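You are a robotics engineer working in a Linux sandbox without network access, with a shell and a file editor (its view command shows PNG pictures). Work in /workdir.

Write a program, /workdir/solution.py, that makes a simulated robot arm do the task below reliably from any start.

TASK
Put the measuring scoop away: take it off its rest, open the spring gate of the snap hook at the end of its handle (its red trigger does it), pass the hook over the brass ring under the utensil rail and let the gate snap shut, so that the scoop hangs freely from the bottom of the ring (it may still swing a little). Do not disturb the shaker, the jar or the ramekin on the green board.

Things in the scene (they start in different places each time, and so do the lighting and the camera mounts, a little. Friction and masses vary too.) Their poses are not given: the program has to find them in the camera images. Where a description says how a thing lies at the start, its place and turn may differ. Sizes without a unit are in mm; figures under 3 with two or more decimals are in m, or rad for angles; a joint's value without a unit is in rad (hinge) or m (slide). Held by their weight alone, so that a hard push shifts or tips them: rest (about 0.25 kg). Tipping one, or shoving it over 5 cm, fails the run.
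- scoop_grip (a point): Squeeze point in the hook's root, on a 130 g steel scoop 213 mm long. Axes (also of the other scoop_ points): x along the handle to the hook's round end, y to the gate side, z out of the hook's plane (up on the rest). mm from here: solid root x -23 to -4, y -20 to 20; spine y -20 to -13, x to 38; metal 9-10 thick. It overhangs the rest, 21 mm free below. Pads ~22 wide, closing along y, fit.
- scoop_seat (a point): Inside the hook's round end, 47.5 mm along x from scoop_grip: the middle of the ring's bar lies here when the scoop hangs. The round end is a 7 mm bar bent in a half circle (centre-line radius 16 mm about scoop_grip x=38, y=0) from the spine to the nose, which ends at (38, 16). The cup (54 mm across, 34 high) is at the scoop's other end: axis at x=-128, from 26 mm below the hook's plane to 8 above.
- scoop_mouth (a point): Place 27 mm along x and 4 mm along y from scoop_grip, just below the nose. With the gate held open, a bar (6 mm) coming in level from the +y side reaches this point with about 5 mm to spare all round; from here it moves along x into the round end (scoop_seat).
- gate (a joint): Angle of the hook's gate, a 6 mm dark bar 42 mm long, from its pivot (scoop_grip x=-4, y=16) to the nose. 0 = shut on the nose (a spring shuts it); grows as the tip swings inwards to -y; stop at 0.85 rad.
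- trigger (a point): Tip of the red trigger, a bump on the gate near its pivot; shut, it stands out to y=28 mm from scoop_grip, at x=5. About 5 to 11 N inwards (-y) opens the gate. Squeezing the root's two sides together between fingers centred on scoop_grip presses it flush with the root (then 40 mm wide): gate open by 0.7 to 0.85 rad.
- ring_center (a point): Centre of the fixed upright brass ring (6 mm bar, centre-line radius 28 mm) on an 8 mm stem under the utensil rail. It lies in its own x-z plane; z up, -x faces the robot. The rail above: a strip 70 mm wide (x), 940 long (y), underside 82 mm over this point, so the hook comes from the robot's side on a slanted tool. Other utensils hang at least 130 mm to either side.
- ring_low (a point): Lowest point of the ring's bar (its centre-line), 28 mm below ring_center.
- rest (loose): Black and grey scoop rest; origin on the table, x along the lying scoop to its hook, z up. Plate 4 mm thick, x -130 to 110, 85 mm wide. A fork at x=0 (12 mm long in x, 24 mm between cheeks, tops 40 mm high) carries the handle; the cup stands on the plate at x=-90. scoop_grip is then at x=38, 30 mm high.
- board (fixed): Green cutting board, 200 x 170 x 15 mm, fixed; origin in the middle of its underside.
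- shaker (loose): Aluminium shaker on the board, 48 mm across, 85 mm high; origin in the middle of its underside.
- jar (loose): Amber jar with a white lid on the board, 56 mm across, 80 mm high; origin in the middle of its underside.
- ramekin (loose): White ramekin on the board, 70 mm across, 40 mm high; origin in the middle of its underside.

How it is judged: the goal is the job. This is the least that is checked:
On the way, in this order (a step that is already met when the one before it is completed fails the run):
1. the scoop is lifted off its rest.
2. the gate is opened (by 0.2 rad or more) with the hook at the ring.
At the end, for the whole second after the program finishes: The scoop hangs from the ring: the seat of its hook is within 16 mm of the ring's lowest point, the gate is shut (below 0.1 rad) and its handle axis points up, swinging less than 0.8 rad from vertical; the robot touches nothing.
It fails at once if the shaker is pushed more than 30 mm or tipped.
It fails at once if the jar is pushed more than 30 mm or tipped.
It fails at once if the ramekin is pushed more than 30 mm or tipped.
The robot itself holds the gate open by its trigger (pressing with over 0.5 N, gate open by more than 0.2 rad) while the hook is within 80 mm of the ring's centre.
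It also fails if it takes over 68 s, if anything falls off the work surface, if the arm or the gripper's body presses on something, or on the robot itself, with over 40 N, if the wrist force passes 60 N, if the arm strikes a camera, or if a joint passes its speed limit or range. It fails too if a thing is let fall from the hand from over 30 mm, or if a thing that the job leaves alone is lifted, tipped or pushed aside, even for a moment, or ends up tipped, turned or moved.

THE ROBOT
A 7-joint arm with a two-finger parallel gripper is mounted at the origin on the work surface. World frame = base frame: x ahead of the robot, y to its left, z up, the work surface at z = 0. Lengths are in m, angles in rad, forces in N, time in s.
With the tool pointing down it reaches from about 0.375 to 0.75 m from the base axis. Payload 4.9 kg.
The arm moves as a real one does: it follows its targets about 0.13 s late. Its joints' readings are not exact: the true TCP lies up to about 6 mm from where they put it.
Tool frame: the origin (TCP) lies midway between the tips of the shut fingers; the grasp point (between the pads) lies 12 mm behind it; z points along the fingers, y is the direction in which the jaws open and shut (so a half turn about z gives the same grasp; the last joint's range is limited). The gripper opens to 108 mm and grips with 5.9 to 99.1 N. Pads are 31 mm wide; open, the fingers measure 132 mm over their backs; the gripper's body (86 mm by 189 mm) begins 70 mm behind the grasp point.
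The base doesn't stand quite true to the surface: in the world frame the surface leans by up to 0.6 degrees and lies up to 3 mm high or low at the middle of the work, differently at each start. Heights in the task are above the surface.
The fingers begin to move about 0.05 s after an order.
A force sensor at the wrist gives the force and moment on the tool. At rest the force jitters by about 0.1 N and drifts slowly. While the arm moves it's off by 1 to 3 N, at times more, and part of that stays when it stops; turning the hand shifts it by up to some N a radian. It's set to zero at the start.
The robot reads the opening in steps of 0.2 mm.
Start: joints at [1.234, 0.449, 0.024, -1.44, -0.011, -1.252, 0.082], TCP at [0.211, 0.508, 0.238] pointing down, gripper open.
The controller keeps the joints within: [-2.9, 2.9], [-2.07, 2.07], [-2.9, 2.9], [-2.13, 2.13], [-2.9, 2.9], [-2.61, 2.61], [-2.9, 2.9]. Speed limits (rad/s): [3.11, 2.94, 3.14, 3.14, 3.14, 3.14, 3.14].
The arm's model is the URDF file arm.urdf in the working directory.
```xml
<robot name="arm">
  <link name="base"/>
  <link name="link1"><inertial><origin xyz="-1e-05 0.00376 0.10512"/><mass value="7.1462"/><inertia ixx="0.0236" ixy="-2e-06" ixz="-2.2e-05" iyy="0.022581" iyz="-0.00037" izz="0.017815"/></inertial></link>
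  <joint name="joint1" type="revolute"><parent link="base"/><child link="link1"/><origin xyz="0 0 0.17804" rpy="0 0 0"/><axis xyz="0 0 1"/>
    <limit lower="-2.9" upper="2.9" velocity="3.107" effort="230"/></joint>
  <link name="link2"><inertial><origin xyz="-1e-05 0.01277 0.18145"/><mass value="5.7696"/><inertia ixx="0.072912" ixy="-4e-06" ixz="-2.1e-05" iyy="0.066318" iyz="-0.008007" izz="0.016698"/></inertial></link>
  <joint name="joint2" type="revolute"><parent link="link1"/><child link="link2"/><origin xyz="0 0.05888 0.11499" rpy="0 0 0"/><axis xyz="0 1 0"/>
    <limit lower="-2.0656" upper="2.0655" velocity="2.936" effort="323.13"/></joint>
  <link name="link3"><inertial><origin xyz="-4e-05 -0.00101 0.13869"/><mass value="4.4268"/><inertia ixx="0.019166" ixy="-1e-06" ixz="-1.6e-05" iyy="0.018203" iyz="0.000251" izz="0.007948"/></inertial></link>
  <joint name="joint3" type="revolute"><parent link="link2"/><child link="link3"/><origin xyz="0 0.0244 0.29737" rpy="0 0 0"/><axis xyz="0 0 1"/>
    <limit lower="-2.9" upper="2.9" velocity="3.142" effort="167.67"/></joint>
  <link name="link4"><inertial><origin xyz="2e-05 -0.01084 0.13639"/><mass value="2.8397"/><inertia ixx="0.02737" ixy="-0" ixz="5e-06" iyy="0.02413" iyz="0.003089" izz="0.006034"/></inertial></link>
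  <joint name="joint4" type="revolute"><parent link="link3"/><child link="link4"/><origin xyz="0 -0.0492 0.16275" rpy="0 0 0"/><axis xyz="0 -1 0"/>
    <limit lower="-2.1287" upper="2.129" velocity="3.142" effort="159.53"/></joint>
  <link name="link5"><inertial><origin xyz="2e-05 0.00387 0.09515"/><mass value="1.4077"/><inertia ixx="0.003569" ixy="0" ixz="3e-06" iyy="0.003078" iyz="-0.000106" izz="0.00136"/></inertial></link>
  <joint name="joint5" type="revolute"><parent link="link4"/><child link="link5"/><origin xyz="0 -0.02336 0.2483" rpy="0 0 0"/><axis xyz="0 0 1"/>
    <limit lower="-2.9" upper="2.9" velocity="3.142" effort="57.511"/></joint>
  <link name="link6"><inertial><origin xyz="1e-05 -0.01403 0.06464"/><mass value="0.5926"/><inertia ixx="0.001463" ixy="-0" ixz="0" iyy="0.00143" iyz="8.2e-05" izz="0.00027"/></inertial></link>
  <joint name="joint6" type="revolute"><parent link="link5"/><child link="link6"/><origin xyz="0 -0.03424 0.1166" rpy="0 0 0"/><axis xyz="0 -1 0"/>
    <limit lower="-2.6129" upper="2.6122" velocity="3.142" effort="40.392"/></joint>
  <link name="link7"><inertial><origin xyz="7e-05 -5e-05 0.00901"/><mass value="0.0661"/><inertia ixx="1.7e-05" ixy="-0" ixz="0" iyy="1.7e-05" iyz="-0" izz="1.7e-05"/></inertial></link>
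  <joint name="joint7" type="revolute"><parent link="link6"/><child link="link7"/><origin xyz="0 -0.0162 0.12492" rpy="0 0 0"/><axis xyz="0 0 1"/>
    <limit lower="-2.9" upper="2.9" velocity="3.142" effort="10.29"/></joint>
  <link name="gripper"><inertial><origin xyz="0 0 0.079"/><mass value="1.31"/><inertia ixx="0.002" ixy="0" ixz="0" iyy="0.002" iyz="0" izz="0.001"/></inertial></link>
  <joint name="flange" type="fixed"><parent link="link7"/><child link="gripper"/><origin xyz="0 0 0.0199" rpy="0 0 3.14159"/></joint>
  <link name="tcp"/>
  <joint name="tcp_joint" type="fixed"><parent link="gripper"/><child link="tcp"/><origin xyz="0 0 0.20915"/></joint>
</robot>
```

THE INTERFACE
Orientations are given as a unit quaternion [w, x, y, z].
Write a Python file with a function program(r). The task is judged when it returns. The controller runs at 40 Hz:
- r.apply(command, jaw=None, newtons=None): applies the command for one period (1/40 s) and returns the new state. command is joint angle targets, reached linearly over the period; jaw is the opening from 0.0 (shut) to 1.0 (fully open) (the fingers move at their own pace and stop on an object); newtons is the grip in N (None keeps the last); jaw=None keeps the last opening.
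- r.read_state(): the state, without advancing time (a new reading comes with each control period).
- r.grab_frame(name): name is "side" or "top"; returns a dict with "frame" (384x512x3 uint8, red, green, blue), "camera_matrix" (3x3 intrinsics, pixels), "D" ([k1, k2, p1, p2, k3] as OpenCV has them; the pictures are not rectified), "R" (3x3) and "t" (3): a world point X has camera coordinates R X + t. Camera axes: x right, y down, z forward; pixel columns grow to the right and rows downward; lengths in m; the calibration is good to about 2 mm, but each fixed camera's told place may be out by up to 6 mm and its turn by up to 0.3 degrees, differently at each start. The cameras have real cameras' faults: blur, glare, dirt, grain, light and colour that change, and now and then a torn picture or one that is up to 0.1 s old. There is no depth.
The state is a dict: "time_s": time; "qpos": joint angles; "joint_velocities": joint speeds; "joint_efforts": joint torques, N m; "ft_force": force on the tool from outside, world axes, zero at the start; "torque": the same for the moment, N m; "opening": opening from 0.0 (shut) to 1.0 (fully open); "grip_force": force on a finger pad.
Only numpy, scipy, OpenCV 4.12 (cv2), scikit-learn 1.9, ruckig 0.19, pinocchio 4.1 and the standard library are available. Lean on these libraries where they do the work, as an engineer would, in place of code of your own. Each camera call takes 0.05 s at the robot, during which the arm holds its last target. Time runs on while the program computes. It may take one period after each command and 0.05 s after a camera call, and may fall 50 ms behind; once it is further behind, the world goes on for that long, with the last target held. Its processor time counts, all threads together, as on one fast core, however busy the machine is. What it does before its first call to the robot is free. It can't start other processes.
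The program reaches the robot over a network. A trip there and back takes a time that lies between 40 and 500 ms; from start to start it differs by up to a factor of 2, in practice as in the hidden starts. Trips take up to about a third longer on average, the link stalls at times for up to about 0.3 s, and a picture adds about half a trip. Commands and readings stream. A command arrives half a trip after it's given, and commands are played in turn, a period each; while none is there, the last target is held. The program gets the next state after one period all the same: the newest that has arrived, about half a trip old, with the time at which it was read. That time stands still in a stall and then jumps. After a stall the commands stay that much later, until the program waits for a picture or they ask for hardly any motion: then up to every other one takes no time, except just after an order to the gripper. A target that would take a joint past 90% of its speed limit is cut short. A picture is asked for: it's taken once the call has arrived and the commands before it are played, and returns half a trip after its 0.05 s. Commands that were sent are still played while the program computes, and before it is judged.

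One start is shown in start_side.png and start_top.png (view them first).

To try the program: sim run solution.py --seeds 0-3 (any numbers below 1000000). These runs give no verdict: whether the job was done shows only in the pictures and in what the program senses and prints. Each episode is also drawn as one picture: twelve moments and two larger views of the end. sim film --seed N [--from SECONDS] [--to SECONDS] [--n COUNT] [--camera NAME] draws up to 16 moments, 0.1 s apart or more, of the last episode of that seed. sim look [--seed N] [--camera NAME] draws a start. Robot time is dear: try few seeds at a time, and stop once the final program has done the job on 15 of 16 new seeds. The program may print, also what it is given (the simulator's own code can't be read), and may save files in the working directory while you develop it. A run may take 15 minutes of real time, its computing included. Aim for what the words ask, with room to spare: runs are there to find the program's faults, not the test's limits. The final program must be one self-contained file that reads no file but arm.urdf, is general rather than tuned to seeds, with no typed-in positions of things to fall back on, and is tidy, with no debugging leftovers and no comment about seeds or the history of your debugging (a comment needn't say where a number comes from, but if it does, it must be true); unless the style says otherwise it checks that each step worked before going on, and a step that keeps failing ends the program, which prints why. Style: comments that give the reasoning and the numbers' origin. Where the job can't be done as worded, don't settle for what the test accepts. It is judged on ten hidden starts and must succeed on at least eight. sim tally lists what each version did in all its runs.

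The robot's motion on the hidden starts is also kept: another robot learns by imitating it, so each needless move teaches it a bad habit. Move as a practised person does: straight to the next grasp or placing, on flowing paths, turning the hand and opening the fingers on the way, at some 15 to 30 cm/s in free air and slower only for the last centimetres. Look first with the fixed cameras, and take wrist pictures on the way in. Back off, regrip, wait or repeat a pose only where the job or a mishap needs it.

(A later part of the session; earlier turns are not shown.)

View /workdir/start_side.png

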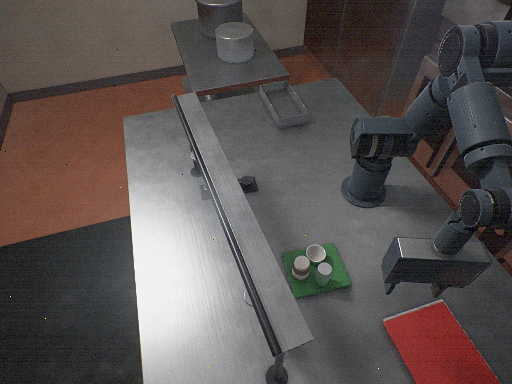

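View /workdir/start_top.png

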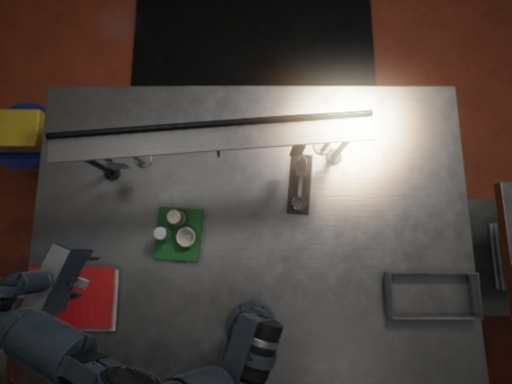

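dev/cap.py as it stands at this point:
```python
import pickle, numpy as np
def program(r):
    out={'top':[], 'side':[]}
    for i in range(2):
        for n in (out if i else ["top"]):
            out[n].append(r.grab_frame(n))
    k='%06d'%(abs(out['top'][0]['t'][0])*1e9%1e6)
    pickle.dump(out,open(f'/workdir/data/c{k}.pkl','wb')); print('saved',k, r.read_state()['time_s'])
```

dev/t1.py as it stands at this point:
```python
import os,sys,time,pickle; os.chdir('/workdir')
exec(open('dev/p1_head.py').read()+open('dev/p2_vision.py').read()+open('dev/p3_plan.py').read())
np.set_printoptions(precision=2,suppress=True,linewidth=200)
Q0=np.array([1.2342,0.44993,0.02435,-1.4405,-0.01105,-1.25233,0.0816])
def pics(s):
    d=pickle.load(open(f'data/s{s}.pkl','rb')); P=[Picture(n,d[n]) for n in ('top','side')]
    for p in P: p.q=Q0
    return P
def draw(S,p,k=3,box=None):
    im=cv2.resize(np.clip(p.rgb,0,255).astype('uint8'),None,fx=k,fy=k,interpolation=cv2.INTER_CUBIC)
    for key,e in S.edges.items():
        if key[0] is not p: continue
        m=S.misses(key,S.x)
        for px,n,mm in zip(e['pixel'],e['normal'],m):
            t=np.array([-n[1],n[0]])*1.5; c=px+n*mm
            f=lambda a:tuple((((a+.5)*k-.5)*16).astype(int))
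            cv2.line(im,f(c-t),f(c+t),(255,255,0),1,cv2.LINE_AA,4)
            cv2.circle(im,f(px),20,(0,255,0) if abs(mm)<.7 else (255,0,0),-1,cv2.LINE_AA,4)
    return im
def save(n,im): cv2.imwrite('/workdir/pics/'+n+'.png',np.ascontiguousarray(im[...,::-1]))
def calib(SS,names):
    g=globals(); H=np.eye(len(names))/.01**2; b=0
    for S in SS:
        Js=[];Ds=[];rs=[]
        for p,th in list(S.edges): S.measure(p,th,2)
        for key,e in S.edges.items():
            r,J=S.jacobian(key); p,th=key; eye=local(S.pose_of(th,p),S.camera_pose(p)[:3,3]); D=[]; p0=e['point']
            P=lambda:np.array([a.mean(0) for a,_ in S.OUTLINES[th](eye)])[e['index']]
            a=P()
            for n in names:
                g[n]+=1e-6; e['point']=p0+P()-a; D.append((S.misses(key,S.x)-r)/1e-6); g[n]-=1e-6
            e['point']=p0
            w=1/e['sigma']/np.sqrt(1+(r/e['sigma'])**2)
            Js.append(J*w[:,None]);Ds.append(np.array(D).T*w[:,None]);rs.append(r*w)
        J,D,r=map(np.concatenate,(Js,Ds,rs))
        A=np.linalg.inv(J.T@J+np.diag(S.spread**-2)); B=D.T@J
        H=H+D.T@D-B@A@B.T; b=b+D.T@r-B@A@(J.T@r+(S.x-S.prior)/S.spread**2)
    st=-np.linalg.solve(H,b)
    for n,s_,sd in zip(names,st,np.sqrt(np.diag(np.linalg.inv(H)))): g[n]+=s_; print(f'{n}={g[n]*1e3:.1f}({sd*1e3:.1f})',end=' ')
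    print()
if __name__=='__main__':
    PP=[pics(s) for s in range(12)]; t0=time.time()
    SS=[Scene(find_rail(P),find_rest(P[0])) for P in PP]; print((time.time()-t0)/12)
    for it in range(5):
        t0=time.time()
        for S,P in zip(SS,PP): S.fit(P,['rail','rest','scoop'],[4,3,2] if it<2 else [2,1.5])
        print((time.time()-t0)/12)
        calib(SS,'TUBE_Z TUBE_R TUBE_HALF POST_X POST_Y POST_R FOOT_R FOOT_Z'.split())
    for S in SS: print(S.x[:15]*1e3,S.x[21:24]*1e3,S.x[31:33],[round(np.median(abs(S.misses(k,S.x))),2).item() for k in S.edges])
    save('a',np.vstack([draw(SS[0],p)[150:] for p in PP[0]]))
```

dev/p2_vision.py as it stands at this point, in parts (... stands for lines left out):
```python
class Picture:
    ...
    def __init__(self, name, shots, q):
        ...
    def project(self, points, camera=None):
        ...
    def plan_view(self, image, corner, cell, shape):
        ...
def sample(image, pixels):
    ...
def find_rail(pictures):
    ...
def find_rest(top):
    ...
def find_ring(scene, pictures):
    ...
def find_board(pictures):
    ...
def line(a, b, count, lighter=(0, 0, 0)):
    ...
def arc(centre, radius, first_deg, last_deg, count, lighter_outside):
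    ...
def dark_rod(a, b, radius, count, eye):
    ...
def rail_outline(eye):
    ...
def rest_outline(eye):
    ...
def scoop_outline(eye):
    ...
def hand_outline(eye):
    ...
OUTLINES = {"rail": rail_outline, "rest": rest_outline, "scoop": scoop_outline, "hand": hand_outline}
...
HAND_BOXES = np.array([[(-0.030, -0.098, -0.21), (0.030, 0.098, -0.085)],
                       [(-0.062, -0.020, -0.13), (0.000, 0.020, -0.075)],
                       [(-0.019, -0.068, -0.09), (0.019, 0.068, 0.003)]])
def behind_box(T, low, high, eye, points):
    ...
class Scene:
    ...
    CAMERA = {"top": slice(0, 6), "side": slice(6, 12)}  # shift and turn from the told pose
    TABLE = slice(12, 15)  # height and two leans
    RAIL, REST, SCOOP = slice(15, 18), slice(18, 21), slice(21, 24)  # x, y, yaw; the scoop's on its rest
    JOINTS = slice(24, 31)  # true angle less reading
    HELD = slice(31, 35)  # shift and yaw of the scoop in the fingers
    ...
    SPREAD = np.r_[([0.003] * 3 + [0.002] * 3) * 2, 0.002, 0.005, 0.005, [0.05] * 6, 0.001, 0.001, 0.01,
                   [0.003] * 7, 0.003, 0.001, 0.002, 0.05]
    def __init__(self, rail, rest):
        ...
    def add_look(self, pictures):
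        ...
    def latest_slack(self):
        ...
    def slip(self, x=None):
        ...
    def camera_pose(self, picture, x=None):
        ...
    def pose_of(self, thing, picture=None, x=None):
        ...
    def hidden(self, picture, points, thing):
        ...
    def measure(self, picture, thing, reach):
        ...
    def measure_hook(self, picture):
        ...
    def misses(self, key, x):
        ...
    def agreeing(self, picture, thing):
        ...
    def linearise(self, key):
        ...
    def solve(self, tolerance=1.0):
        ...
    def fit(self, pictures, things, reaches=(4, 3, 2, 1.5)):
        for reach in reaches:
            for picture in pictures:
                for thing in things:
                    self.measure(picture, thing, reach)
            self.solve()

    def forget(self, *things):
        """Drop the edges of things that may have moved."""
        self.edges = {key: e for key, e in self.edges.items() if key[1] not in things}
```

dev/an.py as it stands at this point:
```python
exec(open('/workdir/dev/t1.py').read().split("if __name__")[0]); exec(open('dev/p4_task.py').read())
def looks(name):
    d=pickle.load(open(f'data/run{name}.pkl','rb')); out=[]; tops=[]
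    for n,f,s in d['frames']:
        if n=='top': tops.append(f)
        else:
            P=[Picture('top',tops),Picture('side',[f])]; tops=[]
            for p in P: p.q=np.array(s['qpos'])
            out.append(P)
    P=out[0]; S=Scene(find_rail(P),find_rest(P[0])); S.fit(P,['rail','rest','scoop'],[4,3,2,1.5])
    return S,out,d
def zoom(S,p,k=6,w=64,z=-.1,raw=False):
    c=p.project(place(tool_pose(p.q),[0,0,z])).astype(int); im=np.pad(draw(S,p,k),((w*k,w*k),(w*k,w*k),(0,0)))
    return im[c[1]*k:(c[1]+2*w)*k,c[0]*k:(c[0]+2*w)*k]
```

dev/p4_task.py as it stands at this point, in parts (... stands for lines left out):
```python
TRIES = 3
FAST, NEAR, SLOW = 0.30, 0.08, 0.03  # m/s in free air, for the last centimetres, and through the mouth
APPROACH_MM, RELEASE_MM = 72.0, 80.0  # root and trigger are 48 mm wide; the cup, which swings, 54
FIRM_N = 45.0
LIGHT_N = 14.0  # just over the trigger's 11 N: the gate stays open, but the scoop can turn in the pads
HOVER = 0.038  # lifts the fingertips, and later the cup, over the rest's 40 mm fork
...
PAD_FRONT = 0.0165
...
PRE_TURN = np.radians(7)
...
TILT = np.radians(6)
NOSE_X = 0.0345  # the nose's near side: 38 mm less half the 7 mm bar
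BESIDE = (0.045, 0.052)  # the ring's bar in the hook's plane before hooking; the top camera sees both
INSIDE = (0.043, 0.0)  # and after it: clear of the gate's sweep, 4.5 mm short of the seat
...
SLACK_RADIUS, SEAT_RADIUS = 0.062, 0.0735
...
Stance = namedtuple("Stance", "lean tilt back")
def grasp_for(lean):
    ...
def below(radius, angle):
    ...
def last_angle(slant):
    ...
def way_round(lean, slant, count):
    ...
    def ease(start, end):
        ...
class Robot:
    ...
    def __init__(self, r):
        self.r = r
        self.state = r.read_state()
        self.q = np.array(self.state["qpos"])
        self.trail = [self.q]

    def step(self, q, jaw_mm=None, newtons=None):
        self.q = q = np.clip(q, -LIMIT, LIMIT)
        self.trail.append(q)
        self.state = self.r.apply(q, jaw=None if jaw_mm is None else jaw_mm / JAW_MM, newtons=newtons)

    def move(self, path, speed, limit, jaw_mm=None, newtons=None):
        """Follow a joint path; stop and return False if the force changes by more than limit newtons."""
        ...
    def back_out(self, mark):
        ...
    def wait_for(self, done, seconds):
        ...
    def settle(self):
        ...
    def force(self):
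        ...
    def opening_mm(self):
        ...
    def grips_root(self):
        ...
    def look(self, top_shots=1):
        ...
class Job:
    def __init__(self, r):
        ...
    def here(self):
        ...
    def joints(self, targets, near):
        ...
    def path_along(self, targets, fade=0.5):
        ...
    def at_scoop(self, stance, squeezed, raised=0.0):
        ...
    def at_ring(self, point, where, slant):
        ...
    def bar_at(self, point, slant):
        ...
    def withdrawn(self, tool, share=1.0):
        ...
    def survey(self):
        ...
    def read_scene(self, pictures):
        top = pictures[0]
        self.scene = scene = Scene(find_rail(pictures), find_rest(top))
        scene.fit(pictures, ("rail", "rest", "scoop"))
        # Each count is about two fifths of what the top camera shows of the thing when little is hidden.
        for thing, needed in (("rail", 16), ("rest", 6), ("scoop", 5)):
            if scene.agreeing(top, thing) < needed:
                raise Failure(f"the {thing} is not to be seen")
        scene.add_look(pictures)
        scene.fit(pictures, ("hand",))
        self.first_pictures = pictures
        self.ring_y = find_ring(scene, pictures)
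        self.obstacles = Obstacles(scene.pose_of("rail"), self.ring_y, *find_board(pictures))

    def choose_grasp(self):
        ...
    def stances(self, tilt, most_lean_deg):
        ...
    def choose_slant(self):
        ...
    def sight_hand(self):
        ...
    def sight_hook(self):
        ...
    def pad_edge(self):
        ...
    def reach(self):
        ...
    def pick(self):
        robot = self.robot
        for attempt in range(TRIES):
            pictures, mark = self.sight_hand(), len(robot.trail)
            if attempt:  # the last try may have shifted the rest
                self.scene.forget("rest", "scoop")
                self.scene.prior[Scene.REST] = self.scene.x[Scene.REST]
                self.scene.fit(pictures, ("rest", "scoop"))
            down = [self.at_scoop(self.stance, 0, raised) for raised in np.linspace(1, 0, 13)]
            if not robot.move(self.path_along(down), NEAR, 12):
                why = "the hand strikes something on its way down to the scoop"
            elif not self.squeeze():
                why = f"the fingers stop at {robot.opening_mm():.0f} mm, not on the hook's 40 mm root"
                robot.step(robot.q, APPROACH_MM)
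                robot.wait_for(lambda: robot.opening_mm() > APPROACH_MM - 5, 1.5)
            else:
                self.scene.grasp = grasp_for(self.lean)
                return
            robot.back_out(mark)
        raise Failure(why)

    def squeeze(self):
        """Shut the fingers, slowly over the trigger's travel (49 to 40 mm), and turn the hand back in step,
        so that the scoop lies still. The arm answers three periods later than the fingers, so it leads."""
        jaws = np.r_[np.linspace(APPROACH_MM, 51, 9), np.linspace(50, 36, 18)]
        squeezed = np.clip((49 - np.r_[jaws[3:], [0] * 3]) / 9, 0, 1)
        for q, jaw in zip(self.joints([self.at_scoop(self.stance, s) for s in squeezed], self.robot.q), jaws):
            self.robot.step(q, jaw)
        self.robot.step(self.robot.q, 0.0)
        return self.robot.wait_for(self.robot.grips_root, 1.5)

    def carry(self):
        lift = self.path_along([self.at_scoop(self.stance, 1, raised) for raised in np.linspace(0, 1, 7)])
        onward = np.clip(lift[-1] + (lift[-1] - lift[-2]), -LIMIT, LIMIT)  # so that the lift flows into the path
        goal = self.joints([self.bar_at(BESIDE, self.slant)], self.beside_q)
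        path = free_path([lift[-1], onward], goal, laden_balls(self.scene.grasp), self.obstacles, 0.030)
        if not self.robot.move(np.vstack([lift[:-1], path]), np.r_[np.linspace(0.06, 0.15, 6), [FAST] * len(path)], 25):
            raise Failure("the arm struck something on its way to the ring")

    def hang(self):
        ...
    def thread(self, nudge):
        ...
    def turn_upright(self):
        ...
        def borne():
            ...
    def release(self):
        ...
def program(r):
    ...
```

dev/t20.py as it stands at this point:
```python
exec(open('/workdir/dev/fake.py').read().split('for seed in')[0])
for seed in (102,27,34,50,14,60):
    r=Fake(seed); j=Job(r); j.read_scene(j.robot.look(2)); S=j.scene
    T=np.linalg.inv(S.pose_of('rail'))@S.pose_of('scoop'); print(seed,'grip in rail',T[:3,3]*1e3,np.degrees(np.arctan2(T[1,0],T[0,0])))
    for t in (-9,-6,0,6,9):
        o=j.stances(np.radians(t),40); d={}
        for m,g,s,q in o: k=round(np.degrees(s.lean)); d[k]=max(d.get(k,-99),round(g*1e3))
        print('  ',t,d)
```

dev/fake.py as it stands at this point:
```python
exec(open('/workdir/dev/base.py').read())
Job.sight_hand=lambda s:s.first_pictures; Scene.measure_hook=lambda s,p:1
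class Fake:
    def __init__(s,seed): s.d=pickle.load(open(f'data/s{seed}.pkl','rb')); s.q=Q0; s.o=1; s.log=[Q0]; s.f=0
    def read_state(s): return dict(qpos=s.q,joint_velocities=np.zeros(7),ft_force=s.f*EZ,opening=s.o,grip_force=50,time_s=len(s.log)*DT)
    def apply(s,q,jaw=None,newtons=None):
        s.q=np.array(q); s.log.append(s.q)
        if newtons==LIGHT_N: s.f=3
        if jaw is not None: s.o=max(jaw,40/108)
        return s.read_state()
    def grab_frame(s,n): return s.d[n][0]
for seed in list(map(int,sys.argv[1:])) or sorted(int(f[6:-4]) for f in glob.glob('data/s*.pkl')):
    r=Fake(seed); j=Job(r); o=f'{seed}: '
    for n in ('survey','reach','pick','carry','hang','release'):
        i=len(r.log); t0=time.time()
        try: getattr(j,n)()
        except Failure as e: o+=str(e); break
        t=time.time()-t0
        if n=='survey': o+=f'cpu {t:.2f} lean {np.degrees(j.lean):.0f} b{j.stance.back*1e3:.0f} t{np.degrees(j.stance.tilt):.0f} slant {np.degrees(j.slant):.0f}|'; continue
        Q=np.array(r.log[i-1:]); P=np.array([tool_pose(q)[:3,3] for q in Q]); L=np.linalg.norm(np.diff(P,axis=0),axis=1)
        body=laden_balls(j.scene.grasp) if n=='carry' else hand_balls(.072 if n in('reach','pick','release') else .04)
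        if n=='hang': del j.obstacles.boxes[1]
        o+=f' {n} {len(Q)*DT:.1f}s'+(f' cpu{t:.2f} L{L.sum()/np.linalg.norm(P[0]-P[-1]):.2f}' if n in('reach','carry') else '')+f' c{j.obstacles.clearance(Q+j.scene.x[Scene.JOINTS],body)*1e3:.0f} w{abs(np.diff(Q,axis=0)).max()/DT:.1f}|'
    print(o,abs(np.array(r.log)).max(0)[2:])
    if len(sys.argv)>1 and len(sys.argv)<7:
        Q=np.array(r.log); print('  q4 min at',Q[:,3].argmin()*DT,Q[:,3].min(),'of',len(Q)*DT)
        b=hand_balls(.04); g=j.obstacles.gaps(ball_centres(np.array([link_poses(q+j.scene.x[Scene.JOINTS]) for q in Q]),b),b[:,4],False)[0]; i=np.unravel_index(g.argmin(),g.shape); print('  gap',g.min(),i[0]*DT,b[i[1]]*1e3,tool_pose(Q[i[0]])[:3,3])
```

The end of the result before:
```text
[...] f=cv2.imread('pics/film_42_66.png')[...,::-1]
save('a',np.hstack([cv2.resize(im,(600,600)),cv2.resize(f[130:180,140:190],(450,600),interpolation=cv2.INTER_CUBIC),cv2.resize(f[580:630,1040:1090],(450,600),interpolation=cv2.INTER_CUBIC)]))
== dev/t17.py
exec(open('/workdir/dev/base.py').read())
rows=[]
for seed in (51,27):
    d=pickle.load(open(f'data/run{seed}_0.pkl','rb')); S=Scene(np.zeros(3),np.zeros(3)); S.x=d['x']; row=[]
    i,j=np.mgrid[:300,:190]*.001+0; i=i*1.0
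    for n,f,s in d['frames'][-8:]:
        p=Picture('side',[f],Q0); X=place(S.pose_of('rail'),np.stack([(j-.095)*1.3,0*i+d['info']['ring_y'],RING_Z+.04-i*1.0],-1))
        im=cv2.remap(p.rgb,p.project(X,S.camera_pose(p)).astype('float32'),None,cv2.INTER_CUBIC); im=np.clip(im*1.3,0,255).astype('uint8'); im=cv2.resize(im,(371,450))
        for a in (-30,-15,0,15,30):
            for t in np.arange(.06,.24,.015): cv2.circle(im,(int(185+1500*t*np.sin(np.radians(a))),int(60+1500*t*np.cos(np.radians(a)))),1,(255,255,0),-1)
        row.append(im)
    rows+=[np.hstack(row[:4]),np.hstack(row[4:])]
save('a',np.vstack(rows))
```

```bash
cd /workdir && ls data/look | wc -l; ls data/look | head -4; cat dev/t11.py; echo ====; cat dev/t13.py; time sim look --seed 200 --camera top
```

```bash
cd /workdir && python - <<'F'
def edit(fn,pairs):
    s=open(fn).read()
    for a,b in pairs:
        assert s.count(a)==1,(a,s.count(a)); s=s.replace(a,b)
    open(fn,'w').write(s)
edit('dev/p2_vision.py',[('''    def forget(self, *things):''','''    def fit_rest(self, pictures):
        """Fit the rest and the scoop on it. With one end hidden, the rough place can be some cm out along
        the length, which the long edges don't reveal. So first slide both outlines along it to where most
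        of their edges show the contrast they should."""
        shifts, score = np.arange(-0.06, 0.06, 0.001), 0
        for p in pictures:
            camera = self.camera_pose(p)
            for thing in ("rest", "scoop"):
                T = self.pose_of(thing)
                points, lighter = (np.array(a) for a in zip(*OUTLINES[thing](local(T, camera[:3, 3]))))
                points = points + shifts[:, None, None, None] * EX
                light, dark = (sample(p.log, p.project(place(T, points + s * lighter[:, None]), camera))
                               for s in (0.003, -0.003))
                seen = ~self.hidden(p, place(T, points[::10].mean(2)), thing).repeat(10, 0)
                score = score + (seen * np.clip((light - dark).mean(2), -0.5, 0.5)).sum(1)
        self.x[self.REST][:2] += shifts[score.argmax()] * self.pose_of("rest")[:2, 0]
        self.prior[self.REST] = self.x[self.REST]
        self.fit(pictures, ("rest", "scoop"))

    def forget(self, *things):''')])
edit('dev/p4_task.py',[('''        scene.fit(pictures, ("rail", "rest", "scoop"))
''','''        scene.fit(pictures, ("rail", "rest"))
        scene.fit_rest(pictures)
        scene.fit(pictures, ("rail", "rest", "scoop"), (2, 1.5))
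'''),('''                self.scene.forget("rest", "scoop")
                self.scene.prior[Scene.REST] = self.scene.x[Scene.REST]
                self.scene.fit(pictures, ("rest", "scoop"))
''','''                self.scene.forget("rest", "scoop")
                self.scene.fit_rest(pictures)
''')])
F
cat > dev/t23.py <<'F'
exec(open('/workdir/dev/fake.py').read().split('for seed in')[0])
for seed in sorted(int(f[6:-4]) for f in glob.glob('data/s*.pkl')):
    j=Job(Fake(seed)); P=j.robot.look(2); t=time.time(); j.read_scene(P); t=time.time()-t; S=j.scene
    O=Scene(find_rail(P),find_rest(P[0])); r0=O.x[O.REST].copy(); O.fit(P,('rail','rest','scoop')); O.add_look(P); O.fit(P,('hand',))
    print(seed,'%.2f'%t,[O.agreeing(P[0],t) for t in ('rail','rest','scoop')],[S.agreeing(P[0],t) for t in ('rail','rest','scoop')],local(O.pose_of('scoop'),S.pose_of('scoop')[:3,3])*1e3,'rough',local(S.pose_of('rest'),[*r0[:2],0])[:2]*1e3)
F
python dev/t23.py
```

```text
60
t12.png
t13.png
t14.png
t15.png
exec(open('/workdir/dev/an.py').read())
ims=[]
for s in [67,34,60,18,14,27,59,50,24,47,48,66,36,41,21,51,37,62]:
    P=pics(s); S=Scene(find_rail(P),find_rest(P[0])); S.fit(P,['rail','rest','scoop'],[4,3,2,1.5]); S.add_look(P); S.fit(P,['hand'],[4,3,2,1.5])
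    ry,a,b=find_ring(S,P); B,h=find_board(S,P); rail=S.pose_of('rail'); g=local(rail,S.pose_of('scoop')[:3,3])
    print(s,'ring',np.array([ry*1e3,a,b]),'r %.2f'%np.hypot(*place(rail,[0,ry,0])[:2]),'board',local(rail,B[:3,3])[:2]-[0,ry],h*2,'grip',g[:2],'r %.2f'%np.hypot(*S.pose_of('scoop')[:2,3]),'err',(S.pose_of('hand',P[0])-tool_pose(Q0))[:3,3]*1e3,[int((abs(S.misses(k,S.x))<.6).sum()) for k in S.edges])
    p=P[0]; im=draw(S,p,2); cam=S.camera_pose(p); f=lambda X:((p.project(X,cam)+.5)*2).astype(int)
    cv2.circle(im,tuple(f(place(rail,[-.028,ry,RING_Z-.01]))),12,(255,0,255),1)
    cv2.polylines(im,[f(place(B,[[h[0]*i,h[1]*j,.015] for i,j in((1,1),(1,-1),(-1,-1),(-1,1))]))],True,(255,0,0))
    cv2.polylines(im,[f(place(rail,[[x,ry+y,.09] for x,y in((.07,.027),(.07,-.027),(-.17,-.027),(-.17,.027))]))],True,(0,255,255))
    ims.append(im[190:530,250:780])
save('a',np.vstack([np.hstack(ims[i:i+3]) for i in range(0,9,3)])); save('b',np.vstack([np.hstack(ims[i:i+3]) for i in range(9,18,3)]))
====
exec(open('/workdir/dev/an.py').read())
import glob
cal=sorted(int(f[6:-4]) for f in glob.glob('data/s*.pkl')); d=pickle.load(open('data/s0.pkl','rb'))['top'][0]; SP=Scene.SPREAD.copy()
for s in cal+[s for s in range(12,72) if s not in cal]:
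    if s in cal: P=pics(s); S=Scene(find_rail(P),find_rest(P[0])); S.fit(P,['rail','rest','scoop'],[4,3,2,1.5])
    else:
        f=dict(d); f['frame']=cv2.imread(f'data/look/t{s}.png')[...,::-1]; p=Picture('top',[f]); p.q=Q0; P=[p]
        Scene.SPREAD=SP.copy(); Scene.SPREAD[:6]=.02; S=Scene(find_rail([p,p]),find_rest(p)); S.fit(P,['rail','rest','scoop'],[6,6,4,3,2,1.5])
    t0=time.time(); ry,a,b=find_ring(S,P); t0=time.time()-t0; r1=find_ring(S,P[:1]); B,h=find_board(S,P); bb=local(S.pose_of('rail'),B[:3,3])[:2]-[0,ry]
    print(s,np.array([ry*1e3,a,b]),np.array([r1[0]*1e3,*r1[1:]]),[int((abs(S.misses(k,S.x))<.6).sum()) for k in S.edges],bb,'%.2f %.3f'%(np.hypot(*bb),t0))
picture: /workdir/pics/look_67.png

real	0m1.293s
user	0m0.029s
sys	0m0.005s
```

```text
0 0.45 [42, 16, 13] [42, 16, 13] [-0.03 -0.01 -0.  ] rough [ 6.37 -0.47]
1 0.44 [41, 16, 13] [41, 16, 13] [ 0.01 -0.01 -0.01] rough [-1.28  9.81]
2 0.43 [39, 16, 13] [39, 16, 13] [ 0.   -0.02  0.01] rough [3.85 1.97]
3 0.44 [38, 16, 13] [38, 16, 13] [-0.02 -0.01 -0.01] rough [ 0.13 -0.31]
4 0.45 [42, 16, 13] [42, 16, 13] [ 0.   -0.02 -0.04] rough [-0.13 -1.82]
5 0.45 [43, 16, 13] [43, 16, 13] [ 0.   -0.04 -0.01] rough [ 1.62 -1.19]
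6 0.45 [36, 16, 13] [36, 16, 13] [-0.05 -0.   -0.01] rough [-0.49  0.21]
7 0.45 [38, 16, 13] [38, 16, 13] [ 0.    0.02 -0.  ] rough [-3.32 -3.  ]
8 0.47 [44, 16, 13] [44, 16, 13] [-0.   -0.02 -0.  ] rough [ 1.44 -2.62]
9 0.45 [41, 16, 13] [41, 16, 13] [-0.   -0.01 -0.  ] rough [4.28 2.24]
10 0.46 [42, 16, 13] [42, 16, 13] [-0.01  0.02 -0.02] rough [ 3.66 -2.98]
11 0.43 [40, 16, 13] [40, 16, 13] [ 0.02  0.01 -0.01] rough [-10.03  -1.17]
14 0.43 [37, 16, 13] [37, 16, 13] [ 0.02 -0.01 -0.01] rough [-6.65  3.7 ]
18 0.45 [40, 16, 13] [40, 16, 13] [-0.07 -0.02  0.13] rough [2.17 3.05]
21 0.44 [42, 16, 13] [42, 16, 13] [-0.01  0.02  0.01] rough [7.91 3.96]
24 0.44 [41, 16, 13] [41, 16, 13] [ 0.   -0.01 -0.01] rough [-11.09   4.86]
27 0.44 [38, 16, 13] [38, 16, 13] [-0.01  0.02  0.01] rough [ 7.06 -3.82]
34 0.43 [38, 13, 13] [38, 13, 13] [-0.   -0.   -0.01] rough [-0.8  -5.08]
36 0.44 [36, 16, 13] [36, 16, 13] [-0.    0.   -0.01] rough [-1.42 -3.54]
37 0.45 [39, 16, 13] [39, 16, 13] [-0.02 -0.03 -0.02] rough [ 3.08 -2.4 ]
41 0.45 [42, 16, 13] [42, 16, 13] [-0.03  0.02  0.  ] rough [-1.5   6.72]
47 0.44 [35, 16, 13] [35, 16, 13] [-0.01 -0.   -0.02] rough [5.34 2.65]
48 0.45 [45, 16, 12] [45, 16, 12] [ 0.01 -0.05 -0.03] rough [ 6.4  -2.34]
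50 0.44 [33, 16, 13] [33, 16, 13] [ 0.01 -0.01  0.  ] rough [-5.83 -4.99]
51 0.45 [35, 16, 13] [35, 16, 13] [-0.    0.    0.01] rough [5.94 6.85]
59 0.45 [42, 16, 13] [42, 16, 13] [ 0.22 -0.13  0.09] rough [ 2.66 -6.39]
60 0.46 [36, 15, 13] [36, 15, 13] [-0.01 -0.01 -0.  ] rough [ 7.46 -1.32]
62 0.44 [42, 16, 13] [42, 16, 13] [-0.    0.02 -0.  ] rough [-0.64 -6.85]
66 0.45 [39, 16, 13] [39, 16, 13] [0.02 0.02 0.01] rough [-3.67  1.52]
67 0.45 [38, 8, 10] [38, 11, 13] [2.01 0.19 0.29] rough [-22.11   4.16]
102 0.44 [40, 16, 13] [40, 16, 13] [ 0.   -0.01 -0.01] rough [-2.16  9.49]
107 0.43 [39, 10, 6] [39, 11, 12] [19.34 -0.41  0.98] rough [-26.97  -5.09]
```

```bash
cd /workdir && python - <<'F'
def edit(fn,pairs):
    s=open(fn).read()
    for a,b in pairs:
        assert s.count(a)==1,(a,s.count(a)); s=s.replace(a,b)
    open(fn,'w').write(s)
edit('dev/p4_task.py',[('''        # Each count is about two fifths of what the top camera shows of the thing when little is hidden.
        for thing, needed in (("rail", 16), ("rest", 6), ("scoop", 5)):
''','''        # In full view the top camera shows about 40, 16 and 13 edges of these. The scoop's four long ones
        # would fit anywhere along its handle, so more is asked of it.
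        for thing, needed in (("rail", 16), ("rest", 6), ("scoop", 8)):
'''),('''            elif not self.squeeze():
                why = f"the fingers stop at {robot.opening_mm():.0f} mm, not on the hook's 40 mm root"
''','''            elif why := self.squeeze():
'''),('''        so that the scoop lies still. The arm answers three periods later than the fingers, so it leads."""
''','''        so that the scoop lies still. The arm answers three periods later than the fingers, so it leads.
        Returns None, or what is wrong with the grip."""
        robot, on_trigger = self.robot, []
'''),('''        for q, jaw in zip(self.joints([self.at_scoop(self.stance, s) for s in squeezed], self.robot.q), jaws):
            self.robot.step(q, jaw)
        self.robot.step(self.robot.q, 0.0)
        return self.robot.wait_for(self.robot.grips_root, 1.5)
''','''        for q, jaw in zip(self.joints([self.at_scoop(self.stance, s) for s in squeezed], robot.q), jaws):
            robot.step(q, jaw)

        def gripped():
            if 42 < robot.opening_mm() < 46.5:
                on_trigger.append(robot.state["grip_force"])
            return robot.grips_root()

        robot.step(robot.q, 0.0)
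        if not robot.wait_for(gripped, 1.5):
            return f"the fingers stop at {robot.opening_mm():.0f} mm, not on the hook's 40 mm root"
        return None
''')])
s=open('dev/p4_task.py').read()
a=s.index('        robot, on_trigger = self.robot, []'); b=s.index('    def carry(self):')
s=s[:a]+'''        robot, mark = self.robot, len(self.robot.pads)
        jaws = np.r_[np.linspace(APPROACH_MM, 51, 9), np.linspace(50, 36, 18)]
        squeezed = np.clip((49 - np.r_[jaws[3:], [0] * 3]) / 9, 0, 1)
        for q, jaw in zip(self.joints([self.at_scoop(self.stance, s) for s in squeezed], robot.q), jaws):
            robot.step(q, jaw)
        robot.step(robot.q, 0.0)
        if not robot.wait_for(robot.grips_root, 1.5):
            return f"the fingers stop at {robot.opening_mm():.0f} mm, not on the hook's 40 mm root"
        # Pads that miss the trigger also stop at 40 mm, but without having felt its 5 to 11 N on the way.
        # (A stall of the link can swallow all those readings; that is no reason to grip again.)
        felt = [newtons for mm, newtons in robot.pads[mark:] if 42 < mm < 46.5]
        return "the pads miss the trigger" if felt and max(felt) < 2.5 else None

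'''+s[b:]
open('dev/p4_task.py','w').write(s)
edit('dev/p4_task.py',[('''        self.trail = [self.q]
''','''        self.trail = [self.q]  # every target so far
        self.pads = []  # every reading of opening (mm) and pad force
'''),('''newtons=newtons)

    def move(''','''newtons=newtons)
        self.pads.append((self.opening_mm(), self.state["grip_force"]))

    def move(''')])
F
for s in $(seq 200 359); do f=$(sim look --seed $s --camera top | cut -d' ' -f2); mv $f data/look/t$s.png; done; ls data/look | wc -l
cat > dev/t24.py <<'F'
exec(open('/workdir/dev/fake.py').read().split('for seed in')[0])
d=pickle.load(open('data/s0.pkl','rb'))['top'][0]; Scene.SPREAD=Scene.SPREAD.copy(); Scene.SPREAD[:6]=.02
seeds=list(map(int,sys.argv[1:])) or sorted(int(f[11:-4]) for f in glob.glob('data/look/t*.png'))
for s in seeds:
    f=dict(d); f['frame']=cv2.imread(f'data/look/t{s}.png')[...,::-1]; p=Picture('top',[f],Q0); P=[p]
    r=Fake(0); j=Job(r); j.scene=S=Scene(find_rail([p,p]),find_rest(p)); S.fit(P,('rail','rest'),(6,6,4,3,2,1.5)); S.fit_rest(P); S.fit(P,('rail','rest','scoop'),(2,1.5))
    n=[S.agreeing(p,t) for t in ('rail','rest','scoop')]; o=f'{s} {n} '+('LOW ' if n[0]<25 or n[1]<9 or n[2]<11 else '')
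    try:
        S.add_look(P); j.ring_y=find_ring(S,P); B=find_board(P); j.obstacles=Obstacles(S.pose_of('rail'),j.ring_y,*B); j.choose_grasp(); j.choose_slant()
        g=j.obstacles.clearance(track([j.at_scoop(j.stance,*x) for x in ((0,1),(0,.5),(0,0),(1,0),(1,.5),(1,1))],j.hover_q),hand_balls(.072))
        o+=f'lean {np.degrees(j.lean):.0f} tilt {np.degrees(j.stance.tilt):.0f} gap {g*1e3:.0f}{" TIGHT" if g<.008 else ""} slant {np.degrees(j.slant):.0f} board {(local(S.pose_of("rail"),B[0][:3,3])[:2]-[0,j.ring_y])*1e3}'
    except Failure as e: o+='FAIL '+str(e)
    print(o,flush=True)
F
python dev/t24.py > survey.txt; wc -l survey.txt; grep -E 'LOW|FAIL|TIGHT|tilt -?6' survey.txt
```

```text
220
220 survey.txt
22 [40, 16, 13] lean 40 tilt 0 gap 6 TIGHT slant 30 board [-197.55 -279.37]
27 [38, 16, 13] lean 24 tilt 0 gap 4 TIGHT slant 32 board [-178.51 -172.64]
34 [38, 13, 13] lean 40 tilt 0 gap 0 TIGHT slant 36 board [-187.81   87.78]
50 [33, 16, 13] lean 24 tilt 0 gap 3 TIGHT slant 32 board [-215.59 -151.53]
70 [43, 16, 9] LOW lean 0 tilt 0 gap 120 slant 44 board [-207.75  364.64]
210 [38, 10, 13] FAIL the hand cannot get at the scoop: it lies too close to the rail
236 [19, 16, 13] LOW lean 0 tilt 0 gap 264 slant 44 board [-197.41  114.5 ]
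238 [37, 9, 12] lean 20 tilt 0 gap 6 TIGHT slant 24 board [-189.04  150.74]
247 [14, 16, 13] LOW lean 0 tilt 0 gap 287 slant 44 board [-442.56  135.43]
285 [35, 7, 4] LOW FAIL the ring does not stand out under the rail
290 [39, 10, 13] FAIL the hand cannot get at the scoop: it lies too close to the rail
291 [37, 10, 13] FAIL the hand cannot get at the scoop: it lies too close to the rail
318 [39, 14, 8] LOW lean 0 tilt 0 gap 104 slant 34 board [ -74.92 -288.27]
326 [34, 6, 4] LOW lean 40 tilt 0 gap 5 TIGHT slant 22 board [-91.74 265.26]
340 [41, 16, 10] LOW lean 0 tilt 0 gap 93 slant 36 board [-179.6  -263.66]
356 [36, 5, 6] LOW FAIL the hand cannot get at the scoop: it lies too close to the rail
357 [39, 12, 11] lean 40 tilt 0 gap -2 TIGHT slant 44 board [-179.09 -205.98]
```

```bash
cd /workdir && cat > dev/t25.py <<'F'
exec(open('/workdir/dev/t24.py').read().split('for s in seeds')[0])
ims=[]
for s in seeds:
    f=dict(d); f['frame']=cv2.imread(f'data/look/t{s}.png')[...,::-1]; p=Picture('top',[f],Q0); P=[p]
    S=Scene(find_rail([p,p]),find_rest(p)); S.fit(P,('rail','rest'),(6,6,4,3,2,1.5)); S.fit_rest(P); S.fit(P,('rail','rest','scoop'),(2,1.5))
    T=np.linalg.inv(S.pose_of('rail'))@S.pose_of('scoop'); print(s,'grip in rail',T[:3,3]*1e3,np.degrees(np.arctan2(T[1,0],T[0,0])),S.x[S.RAIL])
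    k=1.6; im=cv2.resize(np.uint8(p.rgb),None,fx=k,fy=k,interpolation=cv2.INTER_CUBIC); cam=S.camera_pose(p)
    for t,col in (('rail',(255,0,0)),('rest',(0,255,0)),('scoop',(0,255,255))):
        T=S.pose_of(t); pts=np.concatenate([a[::5] for a,_ in OUTLINES[t](local(T,cam[:3,3]))])
        for u in p.project(place(T,pts),cam): cv2.circle(im,tuple(np.round((u+.5)*k-.5).astype(int)),0,col,-1)
    im=im[100:460,80:740].copy(); cv2.putText(im,str(s),(3,20),0,.7,(255,255,0),2); ims.append(im)
while len(ims)%3: ims.append(ims[0]*0)
save('a',np.vstack([np.hstack(ims[i:i+3]) for i in range(0,len(ims),3)]))
F
python dev/t25.py 210 290 291 356 285 326 247 236 318 357 238 70
```

View /workdir/pics/a.png

```text
210 grip in rail [  33.75 -127.66   30.  ] 36.30429969186736 [ 0.55 -0.04 -0.32]
290 grip in rail [ 37.32 165.71  30.  ] -8.83366206796609 [ 0.56 -0.03  0.24]
291 grip in rail [ 25.12 139.42  30.  ] -29.376048879950776 [0.53 0.06 0.1 ]
356 grip in rail [-39.85 251.56  30.  ] 65.87609632035772 [ 0.53 -0.04 -0.22]
285 grip in rail [  39.87 -280.67   30.  ] 26.015452757269394 [ 0.56  0.04 -0.42]
326 grip in rail [  28.18 -317.56   30.  ] -11.928023697115703 [ 0.52  0.03 -0.11]
247 grip in rail [-434.78 -449.66   30.  ] 11.663993814787158 [ 0.93  0.16 -0.04]
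236 grip in rail [-417.68 -336.76   30.  ] -46.0686251210974 [0.69 0.2  0.37]
318 grip in rail [-177.08  328.78   30.  ] 5.072028464497612 [ 0.6   0.   -0.05]
357 grip in rail [  8.43 341.    30.  ] -26.134064286342895 [0.59 0.02 0.33]
238 grip in rail [  42.73 -128.89   30.  ] -3.8828791442182773 [ 0.53 -0.07 -0.39]
70 grip in rail [-270.99 -229.59   30.  ] -8.331867928836747 [ 0.63 -0.08  0.15]
```

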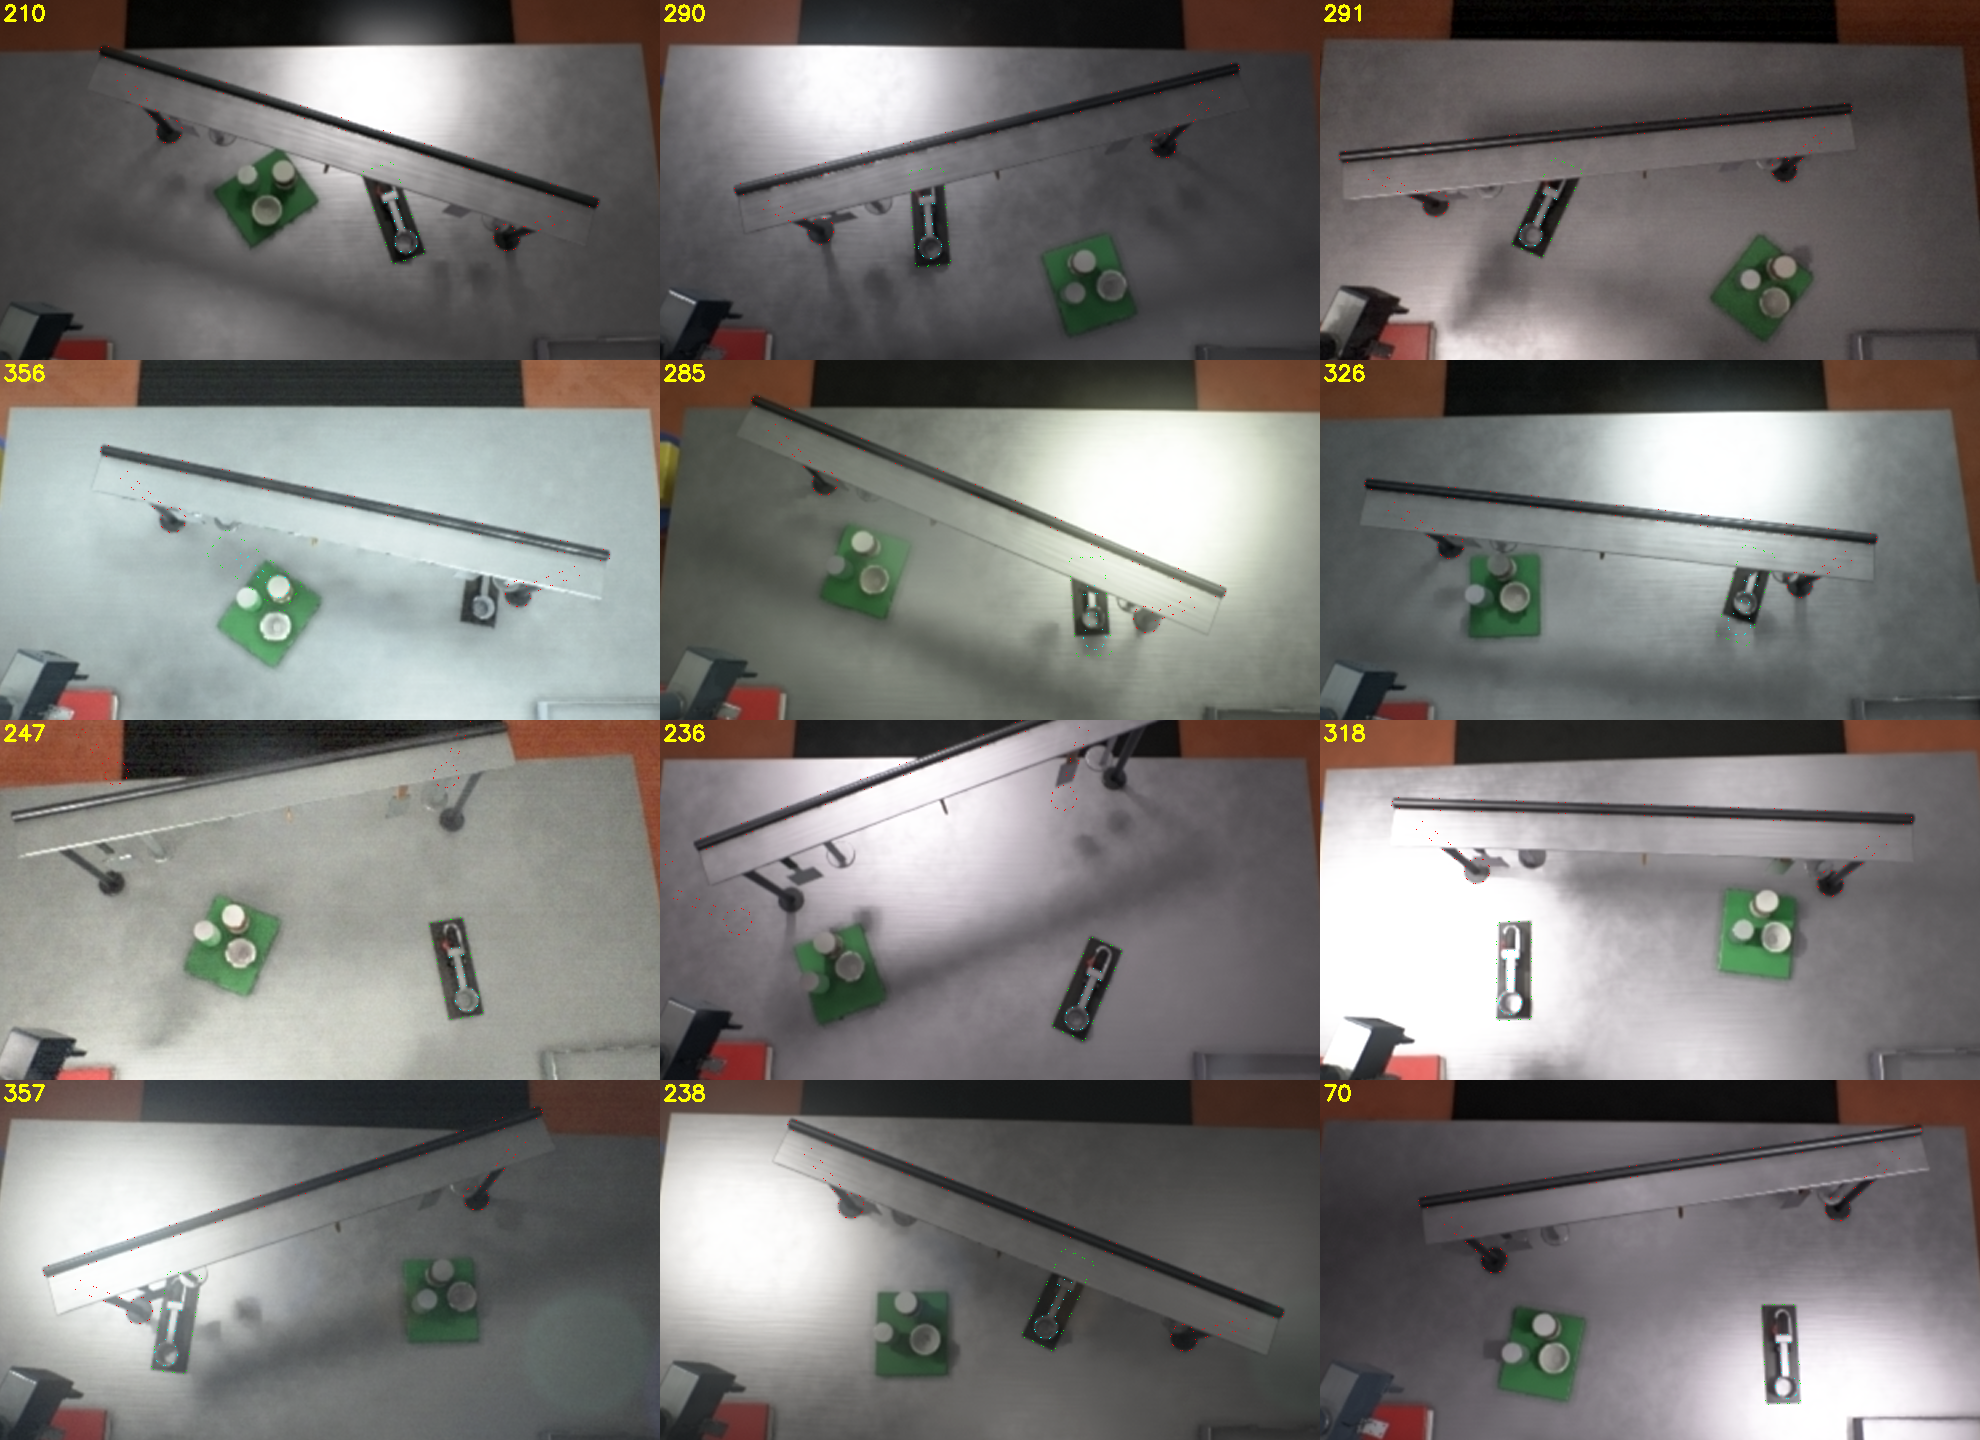

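```bash
cd /workdir && for s in 236 247 285 290 291 210 326; do sim run dev/cap.py --seeds $s > log.txt; k=$(grep -o 'saved [0-9]*' log.txt | cut -d' ' -f2); mv data/c$k.pkl data/s$s.pkl; done; python dev/fake.py 236 247 285 290 291 210 326 107 | cut -c1-220
cat > dev/t20.py <<'F'
exec(open('/workdir/dev/fake.py').read().split('for seed in')[0])
body=hand_balls(.072)
for seed in map(int,sys.argv[1:]):
    r=Fake(seed); j=Job(r)
    try: j.read_scene(j.robot.look(2))
    except Failure as e: print(seed,e); continue
    S=j.scene
    T=np.linalg.inv(S.pose_of('rail'))@S.pose_of('scoop'); print(seed,'grip in rail',T[:3,3]*1e3,np.degrees(np.arctan2(T[1,0],T[0,0])),'r',np.hypot(*S.pose_of('scoop')[:2,3]),S.x[S.REST])
    for t in (-6,0,6):
        o=j.stances(np.radians(t),56); d={}
        for m,g,s,q in o:
            k=round(np.degrees(s.lean))
            if k>=16 and (k not in d or g*1e3>d[k][0]):
                path=track([j.at_scoop(s,*x) for x in ((0,1),(0,.5),(0,0),(1,0),(1,.5),(1,1))],q)
                G=j.obstacles.gaps(ball_centres(np.array([link_poses(q) for q in path]),body),body[:,4],False)[0]; i=np.unravel_index(G.argmin(),G.shape)
                d[k]=round(g*1e3),int(i[0]),int(body[i[1]][0]),round(float(q[2]),1)
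        print('  ',t,d)
F
python dev/t20.py 210 290 291 285 326
```

```text
236: cpu 0.49 lean 0 b0 t0 slant 42| reach 3.5s cpu0.11 L1.02 c36 w0.7| pick 1.6s c260 w0.3| carry 2.5s cpu0.06 L1.06 c11 w0.6| hang 3.6s c46 w0.3| release 1.0s c41 w0.3| [0.39 1.9  0.49 1.25 0.84]
247: cpu 0.48 lean 0 b0 t0 slant 44| reach 3.7s cpu0.04 L1.02 c34 w0.7| pick 1.6s c165 w0.4| carry 2.4s cpu0.04 L1.07 c12 w0.7| hang 3.7s c50 w0.3| release 1.0s c45 w0.3| [0.24 1.96 0.1  1.27 0.76]
285: the scoop is not to be seen [0.02 1.44 0.01 1.25 0.08]
290: the scoop is not to be seen [0.02 1.44 0.01 1.25 0.08]
291: the hand cannot get at the scoop: it lies too close to the rail [0.02 1.44 0.01 1.25 0.08]
210: cpu 0.98 lean 20 b0 t-6 slant 28| reach 3.3s cpu0.07 L1.00 c-0 w0.8| pick 1.6s c-0 w0.4| carry 2.1s cpu0.06 L1.09 c2 w1.5| hang 4.0s c24 w0.2| release 1.0s c28 w0.4| [0.3  2.09 0.53 1.25 0.95]
326: the rest is not to be seen [0.02 1.44 0.01 1.25 0.08]
107: cpu 0.98 lean 40 b32 t0 slant 26| reach 3.7s cpu0.06 L1.02 c28 w0.8| pick 1.7s c5 w0.4| carry 2.6s cpu0.07 L1.12 c1 w1.5| hang 4.3s c26 w0.2| release 1.0s c29 w0.3| [0.64 2.07 2.19 1.25 2.12]
210 grip in rail [  33.36 -128.19   30.  ] 36.25874315901835 r 0.578999366372704 [ 0.52 -0.17  0.3 ]
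   -6 {16: (-8, 1, 5, 0.3), 20: (-1, 2, 7, 0.3), 24: (-10, 1, 7, 0.3), 28: (-15, 2, 5, 0.3), 32: (-26, 2, 5, 0.3), 36: (-20, 1, 5, -0.9), 40: (-10, 0, 7, -0.9), 44: (-15, 2, 7, -0.9), 48: (-12, 1, 7, -0.3), 52: (-15, 1, 7, -0.9), 56: (-11, 0, 7, -0.9)}
   0 {16: (-32, 1, 5, 0.6), 20: (-16, 0, 5, 0.6), 24: (-23, 2, 7, 0.6), 28: (-18, 0, 7, 0.6), 32: (-24, 0, 7, 0.6), 36: (-35, 1, 5, 0.3), 40: (-21, 1, 7, -0.0), 44: (-24, 2, 7, 0.0), 48: (-19, 0, 7, 0.0), 52: (-14, 1, 7, -0.9), 56: (-7, 1, 7, -0.9)}
   6 {16: (-48, 0, 5, 0.9), 20: (-34, 1, 5, 0.9), 24: (-22, 4, 7, 0.9), 28: (-27, 3, 7, 0.9), 32: (-36, 2, 5, 0.6), 36: (-34, 1, 5, 0.6), 40: (-29, 2, 7, -0.9), 44: (-25, 0, 5, -0.6), 48: (-18, 0, 7, -0.9), 52: (-10, 1, 7, -0.0), 56: (-2, 1, 7, -0.9)}
290 the scoop is not to be seen
291 grip in rail [ 25.3 139.8  30. ] -29.32405843695119 r 0.5940134744286428 [ 0.52  0.24 -0.41]
   -6 {16: (-30, 1, 7, -0.2), 20: (-31, 1, 7, -0.3), 24: (-32, 0, 7, -0.4), 28: (-30, 1, 7, -0.5), 32: (-30, 4, 7, -0.6), 36: (-23, 4, 7, -0.7), 40: (-12, 4, 7, -0.8), 44: (-1, 4, 7, -0.9), 48: (10, 4, 7, -0.9), 52: (21, 4, 7, -0.9), 56: (32, 4, 7, -1.0)}
   0 {16: (-17, 2, 7, -0.2), 20: (-22, 1, 7, -0.3), 24: (-23, 4, 7, -0.4), 28: (-24, 4, 7, -0.5), 32: (-23, 4, 7, -0.6), 36: (-26, 4, 7, -0.7), 40: (-18, 4, 7, -0.8), 44: (-7, 4, 7, -0.8), 48: (3, 4, 7, -0.9), 52: (15, 4, 7, -0.9), 56: (24, 4, 7, -1.0)}
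   6 {16: (-7, 0, 7, -0.1), 20: (-8, 2, 7, -0.2), 24: (-11, 3, 7, -0.4), 28: (-14, 4, 7, -0.5), 32: (-12, 4, 7, -0.6), 36: (-13, 3, 7, -0.7), 40: (-14, 4, 7, -0.8), 44: (-8, 4, 7, -0.8), 48: (2, 4, 7, -0.9), 52: (10, 4, 7, -0.9), 56: (18, 4, 7, -1.0)}
285 the scoop is not to be seen
326 the rest is not to be seen
```

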